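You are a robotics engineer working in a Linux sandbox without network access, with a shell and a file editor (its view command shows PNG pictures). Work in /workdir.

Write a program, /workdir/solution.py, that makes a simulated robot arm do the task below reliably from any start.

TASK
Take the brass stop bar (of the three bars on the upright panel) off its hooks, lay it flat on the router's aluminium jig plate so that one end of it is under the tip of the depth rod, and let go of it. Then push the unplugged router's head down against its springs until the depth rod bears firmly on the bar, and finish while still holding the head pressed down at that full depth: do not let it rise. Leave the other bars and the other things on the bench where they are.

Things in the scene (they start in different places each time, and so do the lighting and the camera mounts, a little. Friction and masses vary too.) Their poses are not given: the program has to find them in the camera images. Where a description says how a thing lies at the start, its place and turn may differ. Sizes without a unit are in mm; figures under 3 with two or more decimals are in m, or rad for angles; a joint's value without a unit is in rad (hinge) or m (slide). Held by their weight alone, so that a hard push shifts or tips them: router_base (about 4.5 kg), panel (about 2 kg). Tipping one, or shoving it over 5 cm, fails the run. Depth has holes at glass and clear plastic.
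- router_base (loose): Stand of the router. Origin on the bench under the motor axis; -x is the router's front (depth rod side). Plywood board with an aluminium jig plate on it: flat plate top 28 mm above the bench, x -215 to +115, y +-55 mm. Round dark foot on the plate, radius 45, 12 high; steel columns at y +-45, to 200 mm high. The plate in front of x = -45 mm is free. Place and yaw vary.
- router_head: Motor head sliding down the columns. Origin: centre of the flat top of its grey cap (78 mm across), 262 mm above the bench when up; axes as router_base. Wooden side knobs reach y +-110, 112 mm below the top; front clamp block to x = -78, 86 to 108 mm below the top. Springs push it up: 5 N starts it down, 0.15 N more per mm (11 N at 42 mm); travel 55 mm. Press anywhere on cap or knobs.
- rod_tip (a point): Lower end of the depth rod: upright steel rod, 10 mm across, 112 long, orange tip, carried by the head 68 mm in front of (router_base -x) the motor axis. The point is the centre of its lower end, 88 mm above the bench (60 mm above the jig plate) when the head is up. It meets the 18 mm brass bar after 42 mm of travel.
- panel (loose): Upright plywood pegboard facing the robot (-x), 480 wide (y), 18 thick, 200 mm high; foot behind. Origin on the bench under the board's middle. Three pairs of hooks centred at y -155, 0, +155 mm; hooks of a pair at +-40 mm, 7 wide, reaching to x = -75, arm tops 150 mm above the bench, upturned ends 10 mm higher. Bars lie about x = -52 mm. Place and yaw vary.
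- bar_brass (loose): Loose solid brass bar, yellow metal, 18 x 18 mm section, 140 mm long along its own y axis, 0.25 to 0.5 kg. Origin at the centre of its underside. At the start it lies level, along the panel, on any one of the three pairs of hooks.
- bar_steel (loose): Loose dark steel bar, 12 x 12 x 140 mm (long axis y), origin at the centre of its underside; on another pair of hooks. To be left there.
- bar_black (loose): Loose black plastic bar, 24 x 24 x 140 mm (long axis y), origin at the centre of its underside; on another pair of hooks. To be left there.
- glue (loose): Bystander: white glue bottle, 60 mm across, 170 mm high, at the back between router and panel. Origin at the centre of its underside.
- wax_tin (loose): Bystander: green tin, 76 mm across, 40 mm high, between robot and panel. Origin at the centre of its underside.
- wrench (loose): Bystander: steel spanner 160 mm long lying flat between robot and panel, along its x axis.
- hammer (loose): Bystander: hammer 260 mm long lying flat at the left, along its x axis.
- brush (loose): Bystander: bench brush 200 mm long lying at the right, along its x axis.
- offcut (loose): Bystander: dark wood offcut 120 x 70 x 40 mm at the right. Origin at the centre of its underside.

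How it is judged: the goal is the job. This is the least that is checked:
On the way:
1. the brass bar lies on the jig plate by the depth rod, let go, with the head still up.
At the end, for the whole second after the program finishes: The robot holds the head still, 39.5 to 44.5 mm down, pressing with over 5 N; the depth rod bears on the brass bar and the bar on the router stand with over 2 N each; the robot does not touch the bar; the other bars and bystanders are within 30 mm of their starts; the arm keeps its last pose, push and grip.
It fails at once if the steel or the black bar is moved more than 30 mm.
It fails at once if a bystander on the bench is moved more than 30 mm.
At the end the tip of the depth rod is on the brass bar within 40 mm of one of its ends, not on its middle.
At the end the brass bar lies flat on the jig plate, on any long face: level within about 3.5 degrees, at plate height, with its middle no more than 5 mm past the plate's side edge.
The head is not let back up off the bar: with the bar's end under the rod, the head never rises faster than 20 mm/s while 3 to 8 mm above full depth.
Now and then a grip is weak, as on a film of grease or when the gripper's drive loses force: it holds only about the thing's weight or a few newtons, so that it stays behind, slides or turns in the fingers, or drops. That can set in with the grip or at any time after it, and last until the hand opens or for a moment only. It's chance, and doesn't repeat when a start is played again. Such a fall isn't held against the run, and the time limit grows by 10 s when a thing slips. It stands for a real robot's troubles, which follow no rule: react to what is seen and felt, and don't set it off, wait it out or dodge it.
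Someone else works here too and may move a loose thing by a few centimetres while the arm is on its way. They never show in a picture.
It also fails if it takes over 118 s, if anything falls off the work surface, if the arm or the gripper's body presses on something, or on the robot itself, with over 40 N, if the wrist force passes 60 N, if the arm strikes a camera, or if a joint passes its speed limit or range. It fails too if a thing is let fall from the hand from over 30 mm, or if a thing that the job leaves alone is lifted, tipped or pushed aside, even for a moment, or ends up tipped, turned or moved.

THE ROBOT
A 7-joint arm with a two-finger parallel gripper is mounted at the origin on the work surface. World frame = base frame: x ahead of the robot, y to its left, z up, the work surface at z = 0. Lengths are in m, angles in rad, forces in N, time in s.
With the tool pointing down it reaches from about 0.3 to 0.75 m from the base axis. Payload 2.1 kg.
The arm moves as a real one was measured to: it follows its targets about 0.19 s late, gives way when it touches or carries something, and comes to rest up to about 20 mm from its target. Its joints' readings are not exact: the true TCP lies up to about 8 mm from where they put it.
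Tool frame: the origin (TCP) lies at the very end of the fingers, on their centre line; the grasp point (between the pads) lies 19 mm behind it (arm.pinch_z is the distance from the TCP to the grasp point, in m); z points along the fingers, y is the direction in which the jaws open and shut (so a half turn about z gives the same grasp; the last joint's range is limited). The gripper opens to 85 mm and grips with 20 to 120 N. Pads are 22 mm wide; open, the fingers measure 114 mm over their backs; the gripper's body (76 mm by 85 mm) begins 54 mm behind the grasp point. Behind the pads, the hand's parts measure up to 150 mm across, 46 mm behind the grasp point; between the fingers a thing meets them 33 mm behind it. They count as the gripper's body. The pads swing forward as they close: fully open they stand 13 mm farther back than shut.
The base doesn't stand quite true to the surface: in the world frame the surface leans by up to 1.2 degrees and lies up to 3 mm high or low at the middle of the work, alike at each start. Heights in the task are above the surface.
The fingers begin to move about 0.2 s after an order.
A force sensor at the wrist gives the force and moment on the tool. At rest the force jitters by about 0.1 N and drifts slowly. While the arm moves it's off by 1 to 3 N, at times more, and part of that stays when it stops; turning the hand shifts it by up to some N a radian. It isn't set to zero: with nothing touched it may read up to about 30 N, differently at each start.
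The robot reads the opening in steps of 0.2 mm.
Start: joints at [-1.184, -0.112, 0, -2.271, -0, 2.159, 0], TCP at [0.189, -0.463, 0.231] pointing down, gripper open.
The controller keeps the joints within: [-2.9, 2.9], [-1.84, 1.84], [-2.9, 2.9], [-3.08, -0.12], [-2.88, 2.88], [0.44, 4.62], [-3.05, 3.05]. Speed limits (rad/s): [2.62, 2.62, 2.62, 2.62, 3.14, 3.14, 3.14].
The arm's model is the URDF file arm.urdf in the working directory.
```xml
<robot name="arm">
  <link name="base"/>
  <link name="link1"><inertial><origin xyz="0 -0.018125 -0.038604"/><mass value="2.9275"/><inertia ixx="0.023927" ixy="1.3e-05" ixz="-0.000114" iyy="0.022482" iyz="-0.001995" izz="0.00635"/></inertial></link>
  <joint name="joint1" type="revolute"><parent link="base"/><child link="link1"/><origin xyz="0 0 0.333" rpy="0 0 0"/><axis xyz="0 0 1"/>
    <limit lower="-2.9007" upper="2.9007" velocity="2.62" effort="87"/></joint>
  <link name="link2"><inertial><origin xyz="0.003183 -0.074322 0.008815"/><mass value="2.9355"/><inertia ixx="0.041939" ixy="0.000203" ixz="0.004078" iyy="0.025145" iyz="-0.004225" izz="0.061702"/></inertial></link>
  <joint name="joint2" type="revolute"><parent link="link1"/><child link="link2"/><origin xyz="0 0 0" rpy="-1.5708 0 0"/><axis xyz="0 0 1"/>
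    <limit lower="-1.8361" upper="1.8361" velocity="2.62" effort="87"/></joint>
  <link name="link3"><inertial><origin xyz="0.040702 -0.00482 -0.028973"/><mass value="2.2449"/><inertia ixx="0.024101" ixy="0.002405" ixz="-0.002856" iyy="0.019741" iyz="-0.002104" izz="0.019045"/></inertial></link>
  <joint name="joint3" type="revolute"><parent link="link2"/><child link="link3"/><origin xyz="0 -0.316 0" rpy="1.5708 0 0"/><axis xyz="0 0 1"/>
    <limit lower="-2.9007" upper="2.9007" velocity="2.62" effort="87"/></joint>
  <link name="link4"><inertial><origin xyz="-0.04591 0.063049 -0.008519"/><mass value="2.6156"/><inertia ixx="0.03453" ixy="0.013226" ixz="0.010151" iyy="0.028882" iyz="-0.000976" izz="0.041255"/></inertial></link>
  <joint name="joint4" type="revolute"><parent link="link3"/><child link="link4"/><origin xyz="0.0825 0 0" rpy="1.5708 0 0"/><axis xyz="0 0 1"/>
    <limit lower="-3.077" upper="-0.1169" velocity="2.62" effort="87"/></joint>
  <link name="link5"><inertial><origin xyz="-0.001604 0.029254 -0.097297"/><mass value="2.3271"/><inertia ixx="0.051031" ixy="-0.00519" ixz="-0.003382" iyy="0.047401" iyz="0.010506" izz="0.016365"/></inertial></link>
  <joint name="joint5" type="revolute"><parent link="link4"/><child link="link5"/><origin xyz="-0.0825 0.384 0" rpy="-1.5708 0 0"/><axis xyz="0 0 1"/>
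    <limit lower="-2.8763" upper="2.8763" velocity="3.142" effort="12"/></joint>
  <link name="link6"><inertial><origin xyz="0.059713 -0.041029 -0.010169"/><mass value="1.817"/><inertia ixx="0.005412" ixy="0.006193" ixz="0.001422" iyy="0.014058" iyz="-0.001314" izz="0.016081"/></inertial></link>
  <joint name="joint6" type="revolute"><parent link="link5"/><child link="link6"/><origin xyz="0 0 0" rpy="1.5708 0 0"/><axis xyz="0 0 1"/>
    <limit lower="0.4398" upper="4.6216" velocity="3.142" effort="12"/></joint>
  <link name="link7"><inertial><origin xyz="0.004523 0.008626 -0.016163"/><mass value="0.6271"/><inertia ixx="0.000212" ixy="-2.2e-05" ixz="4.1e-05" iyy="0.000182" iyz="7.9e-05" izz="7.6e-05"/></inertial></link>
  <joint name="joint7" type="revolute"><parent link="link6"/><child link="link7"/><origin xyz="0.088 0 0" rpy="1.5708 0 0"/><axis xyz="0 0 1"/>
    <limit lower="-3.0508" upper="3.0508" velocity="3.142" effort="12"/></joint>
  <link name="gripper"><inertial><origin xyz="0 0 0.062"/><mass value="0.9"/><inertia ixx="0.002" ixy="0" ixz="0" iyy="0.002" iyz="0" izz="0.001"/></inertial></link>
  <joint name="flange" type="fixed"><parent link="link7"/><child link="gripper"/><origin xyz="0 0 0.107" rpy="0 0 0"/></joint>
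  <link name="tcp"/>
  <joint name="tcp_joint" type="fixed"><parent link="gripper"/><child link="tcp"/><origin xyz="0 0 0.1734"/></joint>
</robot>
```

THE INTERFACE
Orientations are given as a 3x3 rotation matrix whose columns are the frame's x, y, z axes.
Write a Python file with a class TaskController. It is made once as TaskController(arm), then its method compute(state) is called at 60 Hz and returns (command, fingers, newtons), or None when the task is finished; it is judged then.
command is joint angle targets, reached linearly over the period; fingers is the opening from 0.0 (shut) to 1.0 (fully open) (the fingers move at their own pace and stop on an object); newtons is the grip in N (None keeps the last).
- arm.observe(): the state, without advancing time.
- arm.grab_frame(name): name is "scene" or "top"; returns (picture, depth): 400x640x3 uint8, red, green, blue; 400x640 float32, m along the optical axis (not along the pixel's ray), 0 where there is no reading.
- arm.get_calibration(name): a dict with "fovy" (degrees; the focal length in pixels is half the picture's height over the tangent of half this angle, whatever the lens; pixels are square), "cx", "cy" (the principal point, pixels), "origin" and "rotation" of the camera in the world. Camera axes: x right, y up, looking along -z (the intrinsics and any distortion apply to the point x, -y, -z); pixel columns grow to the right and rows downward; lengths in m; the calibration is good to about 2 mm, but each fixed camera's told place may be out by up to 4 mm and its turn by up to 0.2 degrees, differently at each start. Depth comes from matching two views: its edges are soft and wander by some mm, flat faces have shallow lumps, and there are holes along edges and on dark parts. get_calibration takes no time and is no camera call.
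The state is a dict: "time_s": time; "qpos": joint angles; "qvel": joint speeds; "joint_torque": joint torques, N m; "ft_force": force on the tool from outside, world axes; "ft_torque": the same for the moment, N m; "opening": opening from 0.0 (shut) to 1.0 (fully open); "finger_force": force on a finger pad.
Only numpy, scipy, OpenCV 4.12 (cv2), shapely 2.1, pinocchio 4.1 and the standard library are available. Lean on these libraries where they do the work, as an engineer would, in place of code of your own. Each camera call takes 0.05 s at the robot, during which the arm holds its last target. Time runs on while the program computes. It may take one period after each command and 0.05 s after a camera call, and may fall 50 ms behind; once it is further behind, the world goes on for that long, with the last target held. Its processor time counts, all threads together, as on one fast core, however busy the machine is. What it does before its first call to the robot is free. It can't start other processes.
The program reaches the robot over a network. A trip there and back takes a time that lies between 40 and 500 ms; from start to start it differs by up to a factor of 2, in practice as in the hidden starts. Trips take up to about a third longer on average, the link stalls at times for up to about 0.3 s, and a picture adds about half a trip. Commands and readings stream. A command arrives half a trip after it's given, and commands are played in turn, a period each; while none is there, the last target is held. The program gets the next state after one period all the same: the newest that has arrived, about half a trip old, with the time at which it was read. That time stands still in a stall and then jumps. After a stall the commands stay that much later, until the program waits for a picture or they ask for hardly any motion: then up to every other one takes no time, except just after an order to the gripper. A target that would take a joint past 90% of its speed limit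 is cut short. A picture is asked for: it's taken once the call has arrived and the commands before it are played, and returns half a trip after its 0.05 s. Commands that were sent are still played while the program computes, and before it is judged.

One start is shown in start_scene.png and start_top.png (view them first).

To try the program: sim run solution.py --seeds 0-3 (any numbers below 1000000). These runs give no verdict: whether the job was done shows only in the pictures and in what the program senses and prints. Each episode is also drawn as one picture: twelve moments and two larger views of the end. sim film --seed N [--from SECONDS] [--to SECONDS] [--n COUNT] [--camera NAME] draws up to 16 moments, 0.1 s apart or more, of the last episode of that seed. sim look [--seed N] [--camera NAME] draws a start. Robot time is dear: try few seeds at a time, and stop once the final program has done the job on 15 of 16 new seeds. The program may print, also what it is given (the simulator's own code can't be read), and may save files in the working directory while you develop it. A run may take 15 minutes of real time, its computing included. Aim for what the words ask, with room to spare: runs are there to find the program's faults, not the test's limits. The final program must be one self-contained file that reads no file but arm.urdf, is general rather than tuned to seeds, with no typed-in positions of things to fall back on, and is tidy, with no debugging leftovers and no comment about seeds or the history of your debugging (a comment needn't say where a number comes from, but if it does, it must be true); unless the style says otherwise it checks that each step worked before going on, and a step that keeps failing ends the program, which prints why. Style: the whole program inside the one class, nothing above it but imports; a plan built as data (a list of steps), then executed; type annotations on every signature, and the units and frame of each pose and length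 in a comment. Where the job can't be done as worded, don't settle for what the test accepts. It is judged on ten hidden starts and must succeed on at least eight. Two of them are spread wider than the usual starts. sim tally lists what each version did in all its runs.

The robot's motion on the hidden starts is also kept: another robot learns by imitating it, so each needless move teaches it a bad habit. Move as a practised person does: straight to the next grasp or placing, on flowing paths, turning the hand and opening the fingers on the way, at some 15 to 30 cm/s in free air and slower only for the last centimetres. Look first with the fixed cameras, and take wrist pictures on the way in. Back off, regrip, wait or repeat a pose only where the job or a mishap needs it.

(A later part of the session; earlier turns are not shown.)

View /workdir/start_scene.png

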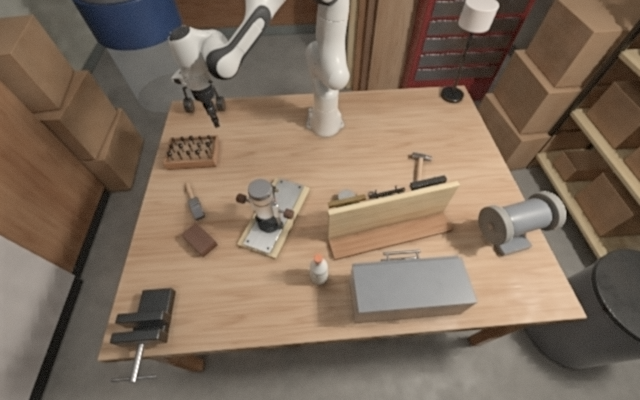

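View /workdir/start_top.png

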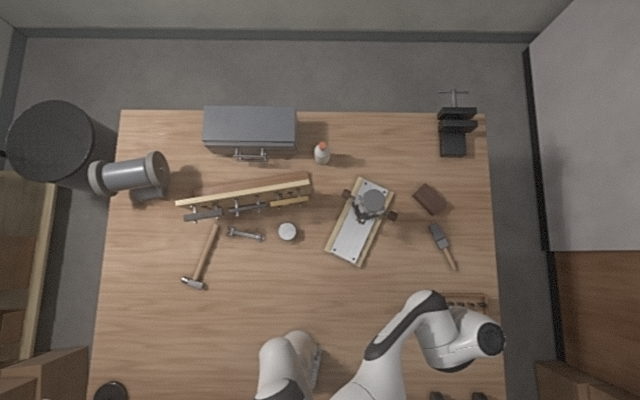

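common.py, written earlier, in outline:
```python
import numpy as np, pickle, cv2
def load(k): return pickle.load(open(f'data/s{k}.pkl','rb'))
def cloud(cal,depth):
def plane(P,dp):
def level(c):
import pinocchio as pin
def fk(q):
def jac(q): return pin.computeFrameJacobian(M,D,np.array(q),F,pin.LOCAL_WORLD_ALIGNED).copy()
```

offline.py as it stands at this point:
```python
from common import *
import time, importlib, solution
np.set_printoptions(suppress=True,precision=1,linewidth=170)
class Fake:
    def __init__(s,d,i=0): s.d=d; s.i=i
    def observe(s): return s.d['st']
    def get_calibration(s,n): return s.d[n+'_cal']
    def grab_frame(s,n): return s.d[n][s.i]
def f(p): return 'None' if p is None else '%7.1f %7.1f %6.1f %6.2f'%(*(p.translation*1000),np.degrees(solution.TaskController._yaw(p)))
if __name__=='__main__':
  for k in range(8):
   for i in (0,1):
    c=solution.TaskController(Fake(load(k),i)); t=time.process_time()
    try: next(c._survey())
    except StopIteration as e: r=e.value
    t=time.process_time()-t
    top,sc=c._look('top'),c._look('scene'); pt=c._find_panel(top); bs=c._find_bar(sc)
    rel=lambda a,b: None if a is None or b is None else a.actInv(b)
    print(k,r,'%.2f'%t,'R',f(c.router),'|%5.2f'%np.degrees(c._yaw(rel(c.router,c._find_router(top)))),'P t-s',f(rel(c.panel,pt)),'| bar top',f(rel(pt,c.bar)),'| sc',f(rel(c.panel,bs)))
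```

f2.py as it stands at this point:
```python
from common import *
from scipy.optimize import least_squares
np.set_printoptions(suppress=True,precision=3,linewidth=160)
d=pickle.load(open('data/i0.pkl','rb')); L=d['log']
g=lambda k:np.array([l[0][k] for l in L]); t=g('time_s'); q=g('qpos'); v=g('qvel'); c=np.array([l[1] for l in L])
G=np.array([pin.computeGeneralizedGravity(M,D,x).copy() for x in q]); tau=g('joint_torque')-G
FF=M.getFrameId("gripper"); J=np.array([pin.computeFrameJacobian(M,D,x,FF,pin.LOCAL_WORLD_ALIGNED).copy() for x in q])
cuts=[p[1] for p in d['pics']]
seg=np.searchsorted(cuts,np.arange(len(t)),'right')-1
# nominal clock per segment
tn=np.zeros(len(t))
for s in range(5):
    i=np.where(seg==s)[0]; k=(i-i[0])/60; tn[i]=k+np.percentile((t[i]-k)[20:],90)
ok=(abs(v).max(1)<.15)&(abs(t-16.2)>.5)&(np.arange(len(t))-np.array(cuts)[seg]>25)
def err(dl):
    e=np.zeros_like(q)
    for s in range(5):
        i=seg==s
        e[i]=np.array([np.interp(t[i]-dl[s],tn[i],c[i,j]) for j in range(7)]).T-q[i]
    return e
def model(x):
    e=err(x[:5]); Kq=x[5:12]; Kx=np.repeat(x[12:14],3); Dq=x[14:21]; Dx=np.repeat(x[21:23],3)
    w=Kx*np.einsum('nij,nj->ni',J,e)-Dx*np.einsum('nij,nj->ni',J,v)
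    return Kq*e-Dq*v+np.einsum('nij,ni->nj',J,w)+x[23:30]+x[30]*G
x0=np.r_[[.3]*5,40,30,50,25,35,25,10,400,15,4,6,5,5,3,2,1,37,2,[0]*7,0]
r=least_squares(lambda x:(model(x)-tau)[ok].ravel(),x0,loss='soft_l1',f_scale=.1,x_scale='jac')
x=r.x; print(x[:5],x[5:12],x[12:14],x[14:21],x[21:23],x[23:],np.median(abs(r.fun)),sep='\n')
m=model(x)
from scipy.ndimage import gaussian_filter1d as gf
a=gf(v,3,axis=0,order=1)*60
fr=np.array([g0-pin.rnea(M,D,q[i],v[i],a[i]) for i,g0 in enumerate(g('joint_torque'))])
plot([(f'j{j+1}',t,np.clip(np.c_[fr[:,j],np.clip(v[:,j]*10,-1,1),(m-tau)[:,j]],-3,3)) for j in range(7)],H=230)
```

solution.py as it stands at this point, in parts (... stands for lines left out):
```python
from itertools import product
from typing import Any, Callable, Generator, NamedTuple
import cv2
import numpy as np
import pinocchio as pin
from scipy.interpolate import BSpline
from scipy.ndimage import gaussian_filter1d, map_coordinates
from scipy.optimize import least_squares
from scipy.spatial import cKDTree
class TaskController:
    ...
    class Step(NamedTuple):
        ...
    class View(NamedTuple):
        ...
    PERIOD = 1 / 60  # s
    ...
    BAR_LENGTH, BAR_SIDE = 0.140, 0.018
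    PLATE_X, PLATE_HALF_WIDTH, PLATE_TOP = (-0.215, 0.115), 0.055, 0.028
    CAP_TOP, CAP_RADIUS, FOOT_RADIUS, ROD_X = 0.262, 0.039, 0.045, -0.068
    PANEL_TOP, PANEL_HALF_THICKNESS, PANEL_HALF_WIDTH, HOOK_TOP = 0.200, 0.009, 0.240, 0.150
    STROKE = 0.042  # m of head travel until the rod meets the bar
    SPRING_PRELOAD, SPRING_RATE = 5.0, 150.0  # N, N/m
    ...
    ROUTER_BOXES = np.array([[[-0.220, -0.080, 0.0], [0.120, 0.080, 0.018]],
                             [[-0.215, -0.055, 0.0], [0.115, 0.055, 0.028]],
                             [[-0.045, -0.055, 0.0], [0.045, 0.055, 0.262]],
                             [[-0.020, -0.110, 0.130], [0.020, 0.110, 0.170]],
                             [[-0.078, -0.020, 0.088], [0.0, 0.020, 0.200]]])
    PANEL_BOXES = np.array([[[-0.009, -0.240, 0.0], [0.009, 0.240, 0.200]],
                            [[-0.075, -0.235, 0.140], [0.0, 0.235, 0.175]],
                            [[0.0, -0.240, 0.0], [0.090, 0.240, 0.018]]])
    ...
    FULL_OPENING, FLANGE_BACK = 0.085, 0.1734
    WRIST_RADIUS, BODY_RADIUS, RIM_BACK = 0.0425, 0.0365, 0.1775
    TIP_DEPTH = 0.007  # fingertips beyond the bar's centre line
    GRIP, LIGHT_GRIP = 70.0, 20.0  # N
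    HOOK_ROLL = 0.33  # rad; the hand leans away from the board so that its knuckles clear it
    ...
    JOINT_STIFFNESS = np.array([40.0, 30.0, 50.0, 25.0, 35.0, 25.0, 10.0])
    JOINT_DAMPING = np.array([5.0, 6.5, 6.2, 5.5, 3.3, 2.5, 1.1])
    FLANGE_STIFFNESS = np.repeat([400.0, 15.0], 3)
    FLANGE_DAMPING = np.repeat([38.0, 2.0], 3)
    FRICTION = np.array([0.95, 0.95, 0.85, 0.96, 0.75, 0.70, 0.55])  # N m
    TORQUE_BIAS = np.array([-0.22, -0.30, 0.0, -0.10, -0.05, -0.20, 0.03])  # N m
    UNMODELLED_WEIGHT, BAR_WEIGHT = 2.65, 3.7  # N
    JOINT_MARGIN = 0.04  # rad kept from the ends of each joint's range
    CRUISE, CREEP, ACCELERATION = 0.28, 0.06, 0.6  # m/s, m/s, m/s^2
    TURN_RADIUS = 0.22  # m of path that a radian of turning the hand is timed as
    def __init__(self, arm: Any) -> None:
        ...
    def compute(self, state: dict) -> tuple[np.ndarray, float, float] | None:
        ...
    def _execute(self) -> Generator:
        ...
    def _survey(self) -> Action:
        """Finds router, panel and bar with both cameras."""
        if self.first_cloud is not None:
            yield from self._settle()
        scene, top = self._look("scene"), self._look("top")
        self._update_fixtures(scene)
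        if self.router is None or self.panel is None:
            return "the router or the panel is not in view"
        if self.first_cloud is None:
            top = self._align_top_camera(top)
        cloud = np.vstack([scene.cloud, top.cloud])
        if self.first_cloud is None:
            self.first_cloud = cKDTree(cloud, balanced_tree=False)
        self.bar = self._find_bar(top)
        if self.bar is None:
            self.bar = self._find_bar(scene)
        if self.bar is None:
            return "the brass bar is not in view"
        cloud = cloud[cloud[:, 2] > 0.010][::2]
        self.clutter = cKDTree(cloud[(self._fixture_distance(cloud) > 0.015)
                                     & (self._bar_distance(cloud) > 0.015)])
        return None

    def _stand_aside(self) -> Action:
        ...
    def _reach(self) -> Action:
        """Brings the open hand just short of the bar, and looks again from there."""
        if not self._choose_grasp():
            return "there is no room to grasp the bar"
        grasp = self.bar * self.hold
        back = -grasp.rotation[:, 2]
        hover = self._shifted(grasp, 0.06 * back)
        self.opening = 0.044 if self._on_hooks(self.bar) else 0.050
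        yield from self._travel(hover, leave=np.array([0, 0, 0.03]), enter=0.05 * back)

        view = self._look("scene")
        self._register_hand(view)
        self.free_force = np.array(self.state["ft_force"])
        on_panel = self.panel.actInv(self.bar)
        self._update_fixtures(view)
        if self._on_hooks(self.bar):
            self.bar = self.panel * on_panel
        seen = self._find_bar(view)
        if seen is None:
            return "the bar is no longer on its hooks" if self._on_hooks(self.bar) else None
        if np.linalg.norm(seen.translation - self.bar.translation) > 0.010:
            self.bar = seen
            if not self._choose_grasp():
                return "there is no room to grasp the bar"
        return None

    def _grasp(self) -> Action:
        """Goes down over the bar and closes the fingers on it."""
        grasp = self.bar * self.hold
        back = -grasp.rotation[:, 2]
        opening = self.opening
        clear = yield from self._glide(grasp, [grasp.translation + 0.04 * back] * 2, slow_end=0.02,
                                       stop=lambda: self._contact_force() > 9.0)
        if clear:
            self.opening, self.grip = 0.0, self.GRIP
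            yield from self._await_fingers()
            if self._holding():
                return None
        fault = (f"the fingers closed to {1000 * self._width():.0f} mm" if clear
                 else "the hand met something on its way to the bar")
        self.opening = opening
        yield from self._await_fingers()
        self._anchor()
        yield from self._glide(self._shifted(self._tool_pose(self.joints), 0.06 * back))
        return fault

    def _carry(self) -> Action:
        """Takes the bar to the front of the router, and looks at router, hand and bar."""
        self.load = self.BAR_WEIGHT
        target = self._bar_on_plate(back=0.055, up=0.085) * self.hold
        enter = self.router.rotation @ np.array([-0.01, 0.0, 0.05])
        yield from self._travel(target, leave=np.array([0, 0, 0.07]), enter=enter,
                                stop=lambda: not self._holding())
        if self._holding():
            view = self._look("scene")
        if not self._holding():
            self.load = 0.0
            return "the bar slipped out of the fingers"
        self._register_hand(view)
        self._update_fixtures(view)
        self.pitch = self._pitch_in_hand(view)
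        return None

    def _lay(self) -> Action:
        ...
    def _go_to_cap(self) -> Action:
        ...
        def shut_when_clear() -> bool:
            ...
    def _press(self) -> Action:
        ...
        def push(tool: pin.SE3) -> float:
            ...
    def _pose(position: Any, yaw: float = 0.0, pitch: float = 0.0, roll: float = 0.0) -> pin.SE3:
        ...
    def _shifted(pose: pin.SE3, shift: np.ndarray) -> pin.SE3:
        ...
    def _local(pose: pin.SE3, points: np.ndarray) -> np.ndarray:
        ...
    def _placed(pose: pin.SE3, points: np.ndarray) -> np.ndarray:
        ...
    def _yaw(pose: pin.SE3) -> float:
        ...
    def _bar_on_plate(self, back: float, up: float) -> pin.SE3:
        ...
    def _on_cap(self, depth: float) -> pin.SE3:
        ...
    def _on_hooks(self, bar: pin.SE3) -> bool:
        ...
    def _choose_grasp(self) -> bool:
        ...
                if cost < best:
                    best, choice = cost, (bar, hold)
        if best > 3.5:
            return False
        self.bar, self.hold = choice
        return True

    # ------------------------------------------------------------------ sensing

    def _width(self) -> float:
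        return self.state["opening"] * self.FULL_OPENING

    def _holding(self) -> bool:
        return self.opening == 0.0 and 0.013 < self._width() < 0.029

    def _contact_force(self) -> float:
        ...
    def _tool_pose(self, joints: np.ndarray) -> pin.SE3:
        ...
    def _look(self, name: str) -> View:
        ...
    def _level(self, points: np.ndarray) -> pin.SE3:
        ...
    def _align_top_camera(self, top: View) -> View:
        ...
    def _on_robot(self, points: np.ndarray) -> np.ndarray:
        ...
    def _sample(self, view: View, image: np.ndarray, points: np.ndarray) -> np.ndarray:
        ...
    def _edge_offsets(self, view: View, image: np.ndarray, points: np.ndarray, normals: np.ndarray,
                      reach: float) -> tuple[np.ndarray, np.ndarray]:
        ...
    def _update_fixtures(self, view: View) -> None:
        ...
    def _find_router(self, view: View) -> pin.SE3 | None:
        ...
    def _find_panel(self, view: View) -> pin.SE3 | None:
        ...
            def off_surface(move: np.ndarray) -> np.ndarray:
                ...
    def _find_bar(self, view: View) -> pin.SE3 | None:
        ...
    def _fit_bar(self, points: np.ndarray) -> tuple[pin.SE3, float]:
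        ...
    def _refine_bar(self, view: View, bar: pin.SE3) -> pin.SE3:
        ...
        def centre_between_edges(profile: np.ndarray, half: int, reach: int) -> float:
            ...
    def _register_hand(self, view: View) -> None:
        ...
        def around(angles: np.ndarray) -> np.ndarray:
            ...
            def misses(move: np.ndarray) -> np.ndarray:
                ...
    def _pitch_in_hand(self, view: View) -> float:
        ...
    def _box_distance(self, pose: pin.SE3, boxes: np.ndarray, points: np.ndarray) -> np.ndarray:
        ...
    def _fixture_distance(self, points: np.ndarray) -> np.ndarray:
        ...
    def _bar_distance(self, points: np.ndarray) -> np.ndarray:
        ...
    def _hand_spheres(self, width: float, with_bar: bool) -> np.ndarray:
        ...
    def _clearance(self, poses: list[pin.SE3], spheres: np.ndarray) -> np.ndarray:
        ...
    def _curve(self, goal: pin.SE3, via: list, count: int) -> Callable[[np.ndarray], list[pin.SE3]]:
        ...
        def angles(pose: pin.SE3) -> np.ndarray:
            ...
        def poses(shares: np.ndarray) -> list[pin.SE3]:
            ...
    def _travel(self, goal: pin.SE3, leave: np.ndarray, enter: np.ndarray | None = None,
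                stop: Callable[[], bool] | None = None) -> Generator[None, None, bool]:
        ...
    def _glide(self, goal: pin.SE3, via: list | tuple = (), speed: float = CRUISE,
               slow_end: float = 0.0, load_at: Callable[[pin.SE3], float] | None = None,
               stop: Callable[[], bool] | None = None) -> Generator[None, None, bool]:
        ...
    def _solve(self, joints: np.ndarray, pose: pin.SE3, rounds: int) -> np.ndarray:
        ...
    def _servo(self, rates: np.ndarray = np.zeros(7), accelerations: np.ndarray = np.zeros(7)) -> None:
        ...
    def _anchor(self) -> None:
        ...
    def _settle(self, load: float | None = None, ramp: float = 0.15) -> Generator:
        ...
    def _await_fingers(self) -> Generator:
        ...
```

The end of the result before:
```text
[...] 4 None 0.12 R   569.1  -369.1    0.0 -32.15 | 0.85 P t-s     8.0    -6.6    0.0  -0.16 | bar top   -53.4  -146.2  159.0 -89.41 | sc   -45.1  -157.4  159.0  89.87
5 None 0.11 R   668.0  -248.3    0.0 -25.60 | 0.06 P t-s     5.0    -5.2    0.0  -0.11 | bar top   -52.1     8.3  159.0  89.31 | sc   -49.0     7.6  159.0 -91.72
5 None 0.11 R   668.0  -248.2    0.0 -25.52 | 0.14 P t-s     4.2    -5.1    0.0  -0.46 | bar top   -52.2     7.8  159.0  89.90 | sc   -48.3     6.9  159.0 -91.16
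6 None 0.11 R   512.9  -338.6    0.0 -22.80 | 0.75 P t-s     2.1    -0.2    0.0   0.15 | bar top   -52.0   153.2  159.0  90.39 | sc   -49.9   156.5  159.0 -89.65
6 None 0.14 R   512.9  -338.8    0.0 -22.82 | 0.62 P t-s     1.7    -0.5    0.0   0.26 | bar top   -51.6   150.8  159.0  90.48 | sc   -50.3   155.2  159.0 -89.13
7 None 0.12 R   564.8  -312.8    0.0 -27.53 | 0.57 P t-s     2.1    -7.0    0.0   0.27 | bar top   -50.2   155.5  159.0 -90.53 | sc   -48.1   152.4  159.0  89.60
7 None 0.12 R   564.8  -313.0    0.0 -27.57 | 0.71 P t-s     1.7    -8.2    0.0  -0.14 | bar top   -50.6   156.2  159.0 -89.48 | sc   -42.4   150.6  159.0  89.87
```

```bash
cd /workdir; cat > ed.py <<'E'
s=open('solution.py').read()
def rep(a,b):
    global s
    assert s.count(a)==1,(s.count(a),a); s=s.replace(a,b)
def between(a,b,new):
    global s
    i=s.index(a); j=s.index(b,i); s=s[:i]+new+s[j:]
def save(): open('solution.py','w').write(s)
E
python3 - <<'E'
from ed import *
rep('''            if self._holding():
                return None
''','''            if self._holding():
                self.hold = self.bar.actInv(self._tool_pose(self.state["qpos"]))
                self._square_hold()
                return None
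''')
rep('''        self.pitch = self._pitch_in_hand(view)
''','''        self._square_hold()
        self.pitch = self._pitch_in_hand(view)
''')
rep('''    # ------------------------------------------------------------------ sensing
''','''    def _square_hold(self) -> None:
        """The jaws centre the bar, turn it parallel to the pads and mostly roll it flat to them."""
        bar = self.hold.inverse()  # tool frame
        roll, pitch, _ = pin.rpy.matrixToRpy(np.diag([1.0, -1.0, -1.0]) @ bar.rotation)
        centre = bar.translation * [1.0, 0.0, 1.0]
        if self._width() < self.BAR_SIDE + 0.0025:
            centre[2] -= self.BAR_SIDE / 2 * (np.cos(roll) + abs(np.sin(roll)) - 1.0)
            roll = 0.0
        self.hold = self._pose(centre, 0.0, -pitch, np.pi + roll).inverse()

    # ------------------------------------------------------------------ sensing
''')
rep('''        if np.linalg.norm(seen.translation - self.bar.translation) > 0.010:
            self.bar = seen
            if not self._choose_grasp():
                return "there is no room to grasp the bar"
        return None
''','''        along, across, _ = self.bar.actInv(seen.translation)
        if abs(across) < 0.012:  # from behind the board, the bar's ends show better than its sides
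            self.bar = self.bar * self._pose([along, 0.0, 0.0])
            return None
        self.bar = seen
        return None if self._choose_grasp() else "there is no room to grasp the bar"
''')
rep('''        self.bar = self._find_bar(top)
        if self.bar is None:
            self.bar = self._find_bar(scene)
''','''        self.bar = self._find_bar(top)
        if self.bar is None:
            self.bar = self._find_bar(scene)
        elif self._on_hooks(self.bar) and (panel := self._find_panel(top)) is not None:
            self.bar = self.panel * panel.actInv(self.bar)
''')
save()
E
cat > dbg_tail.py <<'E'

import pickle, os, time
Base=TaskController
np.set_printoptions(suppress=True,precision=1,linewidth=200)
def fp(p): return 'None' if p is None else '[%.1f %.1f %.1f | %s]'%(*(p.translation*1000),np.degrees(pin.rpy.matrixToRpy(p.rotation)))
class Rec:
    def __init__(s,arm,o): s.arm=arm; s.o=o
    def observe(s): return s.arm.observe()
    def get_calibration(s,n): return s.arm.get_calibration(n)
    def grab_frame(s,n):
        r=s.arm.grab_frame(n); s.o.pics.append((n,len(s.o.log),r,s.arm.observe(),s.arm.get_calibration(n))); return r
class TaskController(Base):
    def __init__(s,arm):
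        s.log=[]; s.pics=[]; s.cur=''; super().__init__(Rec(arm,s))
        def wrap(st):
            def a():
                s.cur=st.name; r=yield from st.action()
                err=(s._tool_pose(s.state['qpos']).translation-s._tool_pose(s.joints).translation)*1000
                ex={'survey':lambda:f'R{fp(s.router)} P{fp(s.panel)} B{fp(s.bar)}','reach':lambda:f'bar on panel {fp(s.panel.actInv(s.bar))}','grasp':lambda:f'err {err} w {s._width()*1000:.1f} ff {s.state["finger_force"]:.0f} hold {fp(s.hold)} dF {s.state["ft_force"]-s.free_force}','carry':lambda:f'w {s._width()*1000:.1f} pitch {s.pitch:.2f} dF {s.state["ft_force"]-s.free_force}','lay':lambda:f'err {err} bar {fp(s.router.actInv(s.bar))}','press':lambda:f'tool {fp(s._on_cap(0).actInv(s._tool_pose(s.state["qpos"])))} dF {s.state["ft_force"]-s.free_force}'}.get(st.name,lambda:'')()
                print(f'{s.state["time_s"]:.1f} {st.name}: {ex}'); return r
            return st._replace(action=a)
        s.plan=[wrap(x) for x in s.plan]; s.detours=[wrap(x) for x in s.detours]
    def _register_hand(s,v):
        err=(s._tool_pose(s.state['qpos']).translation-s._tool_pose(s.joints).translation)*1000
        super()._register_hand(v); print('   rest err',err,'hand',(s.base.translation-s.levelling['scene'].translation)*1000)
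    def _update_fixtures(s,v):
        r,p=s.router,s.panel; super()._update_fixtures(v)
        if r is not None and p is not None:
            for n,a,b in(('router',r,s.router),('panel',p,s.panel)):
                d=a.actInv(b)
                if a is b: print('   ',n,'NOT SEEN')
                elif np.linalg.norm(d.translation)>(.0015 if n=='router' else .005) or abs(s._yaw(d))>.01: print('   ',n,'moved',fp(d))
    def _find_bar(s,v):
        b=super()._find_bar(v)
        if s.cur!='survey': print('    seen',None if b is None else fp((s.panel if s._on_hooks(b) else s.router).actInv(b)))
        return b
    def compute(s,st):
        try: r=super().compute(st)
        except Exception:
            import traceback; print(traceback.format_exc()); r=None
        s.log.append((st,s.command.copy(),s.opening,s.joints.copy(),s.load,s.cur,s.base.homogeneous.copy()))
        if r is None:
            k=0
            while os.path.exists(f'data/r{k}.pkl'): k+=1
            with open(f'data/r{k}.pkl','wb') as f: pickle.dump(dict(log=s.log,pics=s.pics),f)
            print('saved',k)
        return r
E
cat > go.sh <<'E'
cat solution.py dbg_tail.py $2 > dbg.py; sim run dbg.py --seeds $1
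E
cat > pl.py <<'E'
from common import *
import sys
d=pickle.load(open(f'data/r{sys.argv[1]}.pkl','rb')); L=d['log']
g=lambda k:np.array([l[0][k] for l in L]); t=g('time_s'); q=g('qpos'); c=np.array([l[1] for l in L]); qd=np.array([l[3] for l in L])
p=np.array([fk(x)[0] for x in q]); pd=np.array([fk(x)[0] for x in qd]); v=np.array([np.linalg.norm(jac(a)[:3]@b) for a,b in zip(q,g('qvel'))])
k=(t>float(sys.argv[2]))&(t<float(sys.argv[3])) if len(sys.argv)>2 else t>-1
plot([(n,t[k],y[k]) for n,y in [('p',np.c_[p,pd]),('speed',v),('perr',np.clip((p-pd)*1000,-10,10)),('qvel',g('qvel')),('F',g('ft_force')-g('ft_force')[0]),('T',g('ft_torque')-g('ft_torque')[0]),('open,ff',np.c_[g('opening')*85,[l[2]*1000 for l in L],g('finger_force')])]],H=200)
E
python3 - <<'E'
from offline import *
d=pickle.load(open('data/i0.pkl','rb'))
for st,n,sc,tp,st2 in d['pics']:
    c=solution.TaskController(Fake(dict(st=st2,scene=[sc],scene_cal=d['cal']['scene'])))
    v=c._look('scene'); c._register_hand(v); print((c.base.translation-c.levelling['scene'].translation)*1000, f(c._find_router(v)), f(c._find_panel(v)))
E
sh go.sh 3-3
```

```text
[-0.4  2.  -0.8]   546.3  -269.0    0.0 -16.07   460.8   248.8    0.0  -8.46
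[-1.  -0.5  0.3]   546.6  -269.3    0.0 -16.23   460.9   250.8    0.0  -8.48
[-2.2 -0.5 -1.3]   545.8  -269.0    0.0 -16.13   461.2   250.3    0.0  -8.66
[0.3 0.5 0.2]   534.5  -248.1    0.0 -16.18   460.8   250.0    0.0  -8.54
[-1.2  0.  -1.7]   534.9  -248.1    0.0 -16.09   460.8   249.6    0.0  -8.34
[ 0.6  1.8 -0.5]   534.6  -247.9    0.0 -16.03   461.0   249.7    0.0  -8.29
seed 3: ran (20.0 s, 0.29 s of it while the program computed)
  peaks (forces smoothed over 0.04 s; joint_speed as a share of its limit): {'wrist_N': 20.74, 'joint_speed': 0.37}; upsets: ['router_base was moved 25 mm at 10.2 s']
  printed:
    0.7 survey: R[546.3 -269.0 0.0 | [  0.    0.  -16.1]] P[460.8 248.8 0.0 | [ 0.   0.  -8.5]] B[432.2 412.5 159.0 | [  0.   0. -98.]]
       rest err [-0.2  0.4 -0.5] hand [-2.3 -2.9 -1.4]
        seen [-45.8 152.8 159.0 | [ 0.  -0.  90.1]]
    5.2 reach: bar on panel [-52.3 152.7 159.0 | [ 0.  -0.  90.5]]
    7.2 grasp: err [0.7 0.3 0.9] w 18.3 ff 68 hold [1.4 0.0 -6.7 | [-180.    -8.1    0. ]] dF [-0.2 -0.2  1. ]
       rest err [-1.  -0.4 -1.8] hand [0.7 0.6 0. ]
        router moved [-17.1 16.7 0.0 | [ 0.   0.  -0.1]]
    11.1 carry: w 18.3 pitch 0.00 dF [ 0.6  1.  -4.1]
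    13.4 lay: err [ 0.3 -0.2  4.9] bar [-118.9 -0.5 42.0 | [ 0.  -0.4 -0.1]]
       rest err [ 1.   0.3 -0.7] hand [-0.1  1.8 -1. ]
        seen None
    16.1 go to cap: 
    18.5 press: tool [-0.6 -0.5 41.2 | [0.2 0.  0.1]] dF [-0.1  0.2 17.1]
    Done: the head is held down with the rod on the bar.
    saved 0
seed 3 drawn, picture: /workdir/pics/film_10_3.png
1 run
```

```bash
cd /workdir; python3 pl.py 0
```

View /workdir/pics/film_10_3.png

View /workdir/v.png

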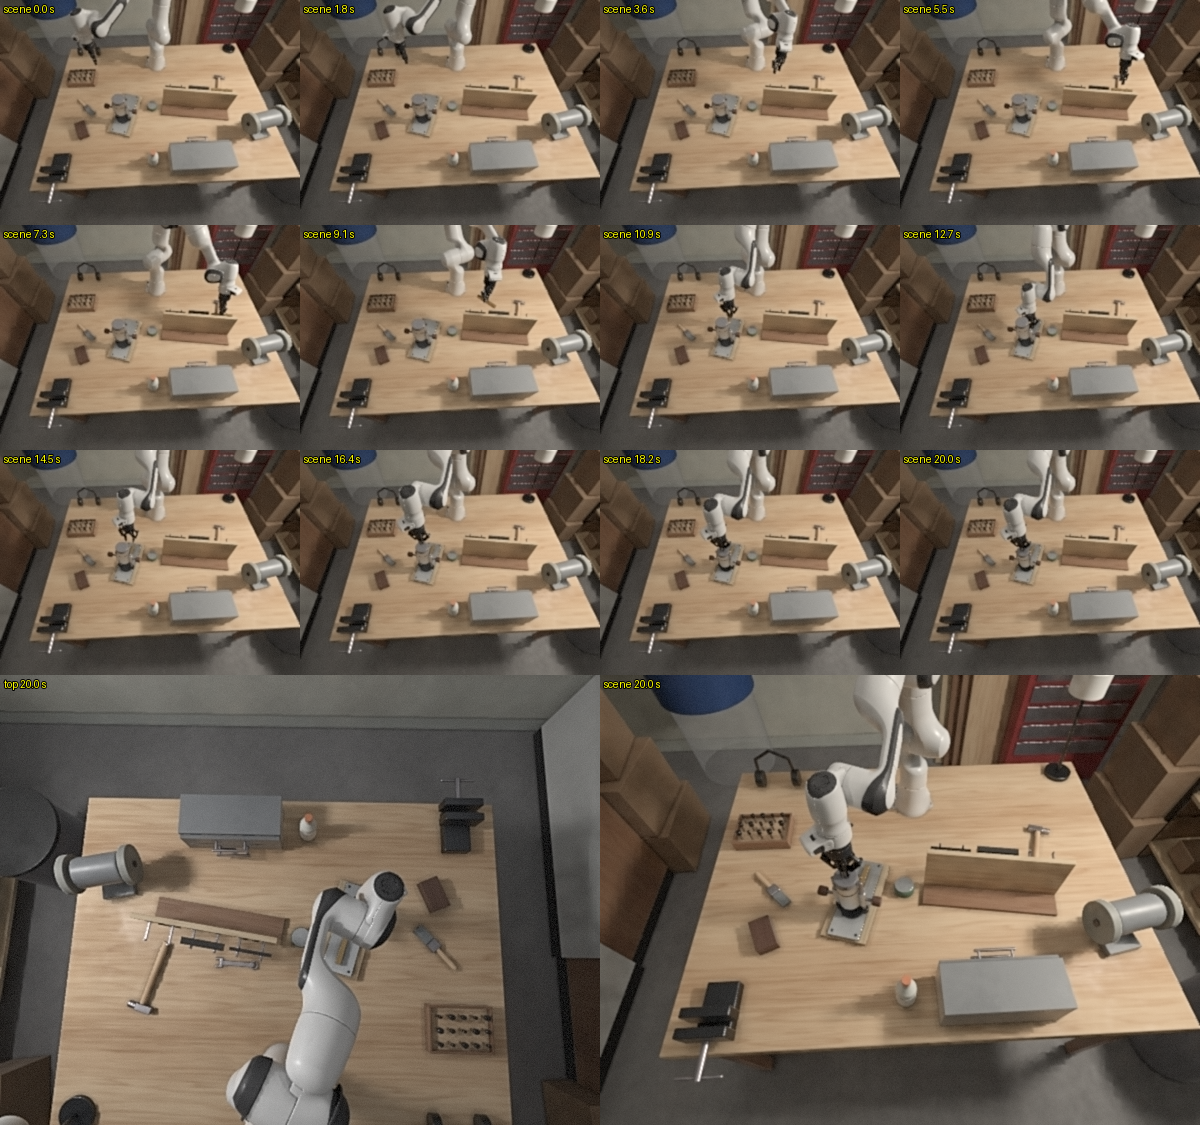

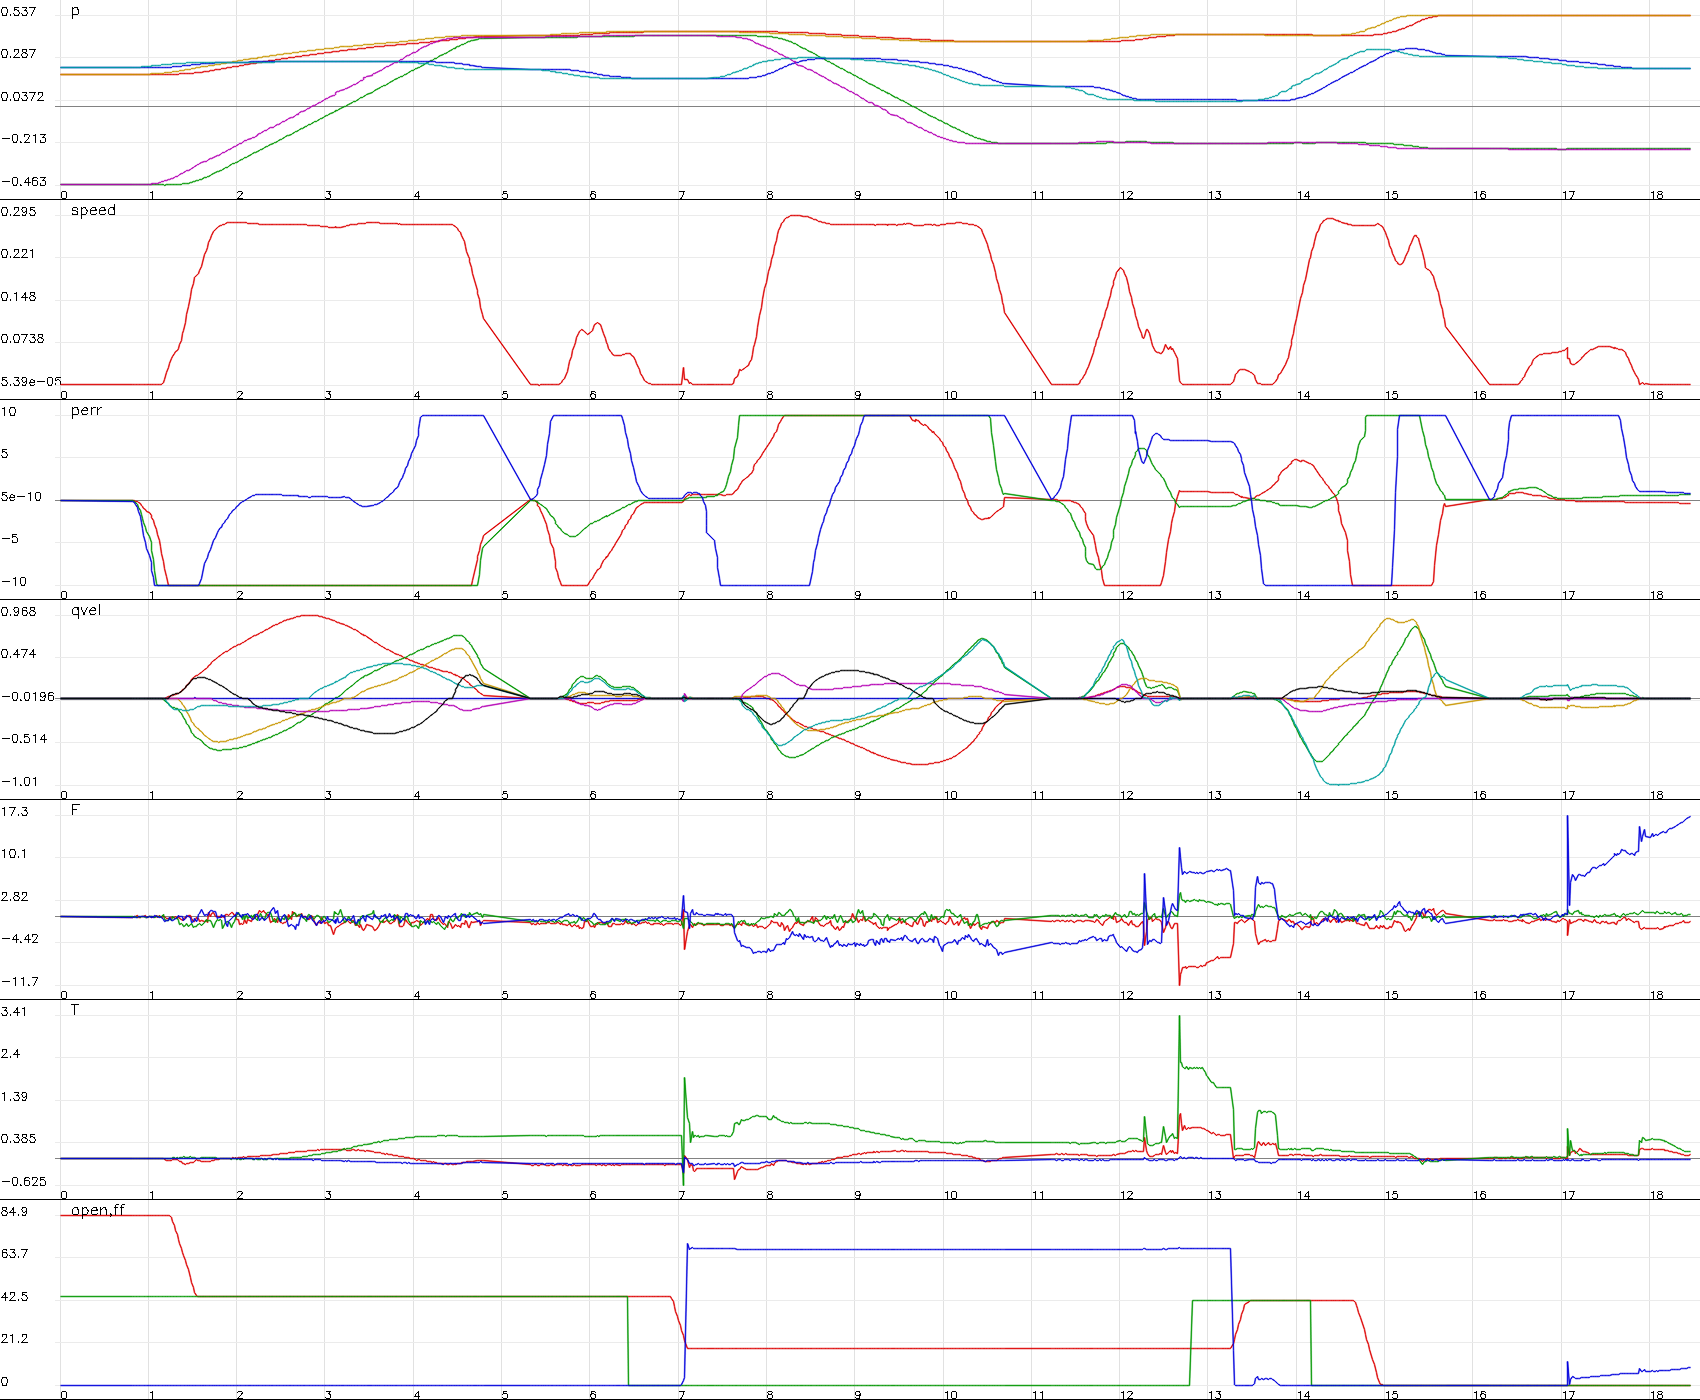

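```bash
cd /workdir; cat > rp.py <<'E'
from offline import *
import sys
class Play:
    def __init__(s,d): s.d=d; s.k=0
    def observe(s): return s.d['pics'][s.k][3]
    def get_calibration(s,n): return s.d['pics'][s.k][4]
    def grab_frame(s,n): return s.d['pics'][s.k][2]
def replay(r):
    d=pickle.load(open(f'data/r{r}.pkl','rb')); a=Play(d); c=solution.TaskController(a)
    for k,p in enumerate(d['pics']):
        a.k=k; v=c._look(p[0]); step=d['log'][min(p[1],len(d['log'])-1)][5]
        if p[0]=='scene':
            c._update_fixtures(v)
            if k: c._register_hand(v)
            else: v0=v
        elif k==1:
            v=c._align_top_camera(v); c.first_cloud=solution.cKDTree(np.vstack([v.cloud,v0.cloud]))
        yield k,p[0],c,v,d
def px(v,P):
    x,y,z=solution.TaskController._local(v.camera,P).T; return np.c_[v.centre[0]-v.focal*x/z,v.centre[1]+v.focal*y/z]
def zoom(v,P,centre,h=45,w=35,s=7):
    u=px(v,centre[None])[0].astype(int); sl=(slice(u[1]-h,u[1]+h),slice(u[0]-w,u[0]+w))
    im=cv2.resize((255*(v.rgb[sl][...,::-1]/255)**.7).astype('u1'),None,fx=s,fy=s,interpolation=cv2.INTER_CUBIC)
    for p in px(v,P): cv2.circle(im,tuple(((p-u+[w+.5,h+.5])*s).astype(int)),2,(0,0,255),-1)
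    return im
if __name__=='__main__':
  ims=[]
  for r in sys.argv[1:]:
    for k,n,c,v,d in replay(r):
        if k in(2,3):
            T=c._tool_pose(c.state['qpos']); w=c._width()/2; tip=-.013*(c._width()/.085)**2
            P=[[x,y*w,tip] for x in(-.011,.011) for y in(-1,1)]+[[c.WRIST_RADIUS*np.cos(a),c.WRIST_RADIUS*np.sin(a),-c.RIM_BACK] for a in np.arange(0,6.28,.3)]
            P=c._placed(T,np.array(P))
            if k==3:
                B=T*c._pose([0,0,-.007],0,-.14,np.pi); P=np.vstack([P,c._placed(B,np.array([[x,y,.009] for x in np.linspace(-.07,.07,8) for y in(-.009,.009)]))])
                near=np.linalg.norm(v.points-B.translation,axis=2)<.085; l=c._local(B,v.points[near&(v.yellow>.8)])*1000; l=l[abs(l[:,1])<7]
                print([ (x,np.median(l[abs(l[:,0]-x)<5,2]).round(1).item(),int((abs(l[:,0]-x)<5).sum())) for x in range(-70,80,10) if (abs(l[:,0]-x)<5).any()])
            ims.append(zoom(v,P,T.act(np.array([0,0,-.07])),55,30,7))
  ims+= [ims[0]*0]*(-len(ims)%4)
  cv2.imwrite('v.png',np.vstack([np.hstack(ims[i:i+4]) for i in range(0,len(ims),4)]))
E
python3 rp.py 0
```

View /workdir/v.png

```text
[(-30, 3.7, 1), (-20, 3.8, 4), (-10, 16.9, 13), (0, 8.8, 8), (10, 3.9, 10), (20, 4.8, 8), (30, 2.5, 5), (40, 15.1, 2)]
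```

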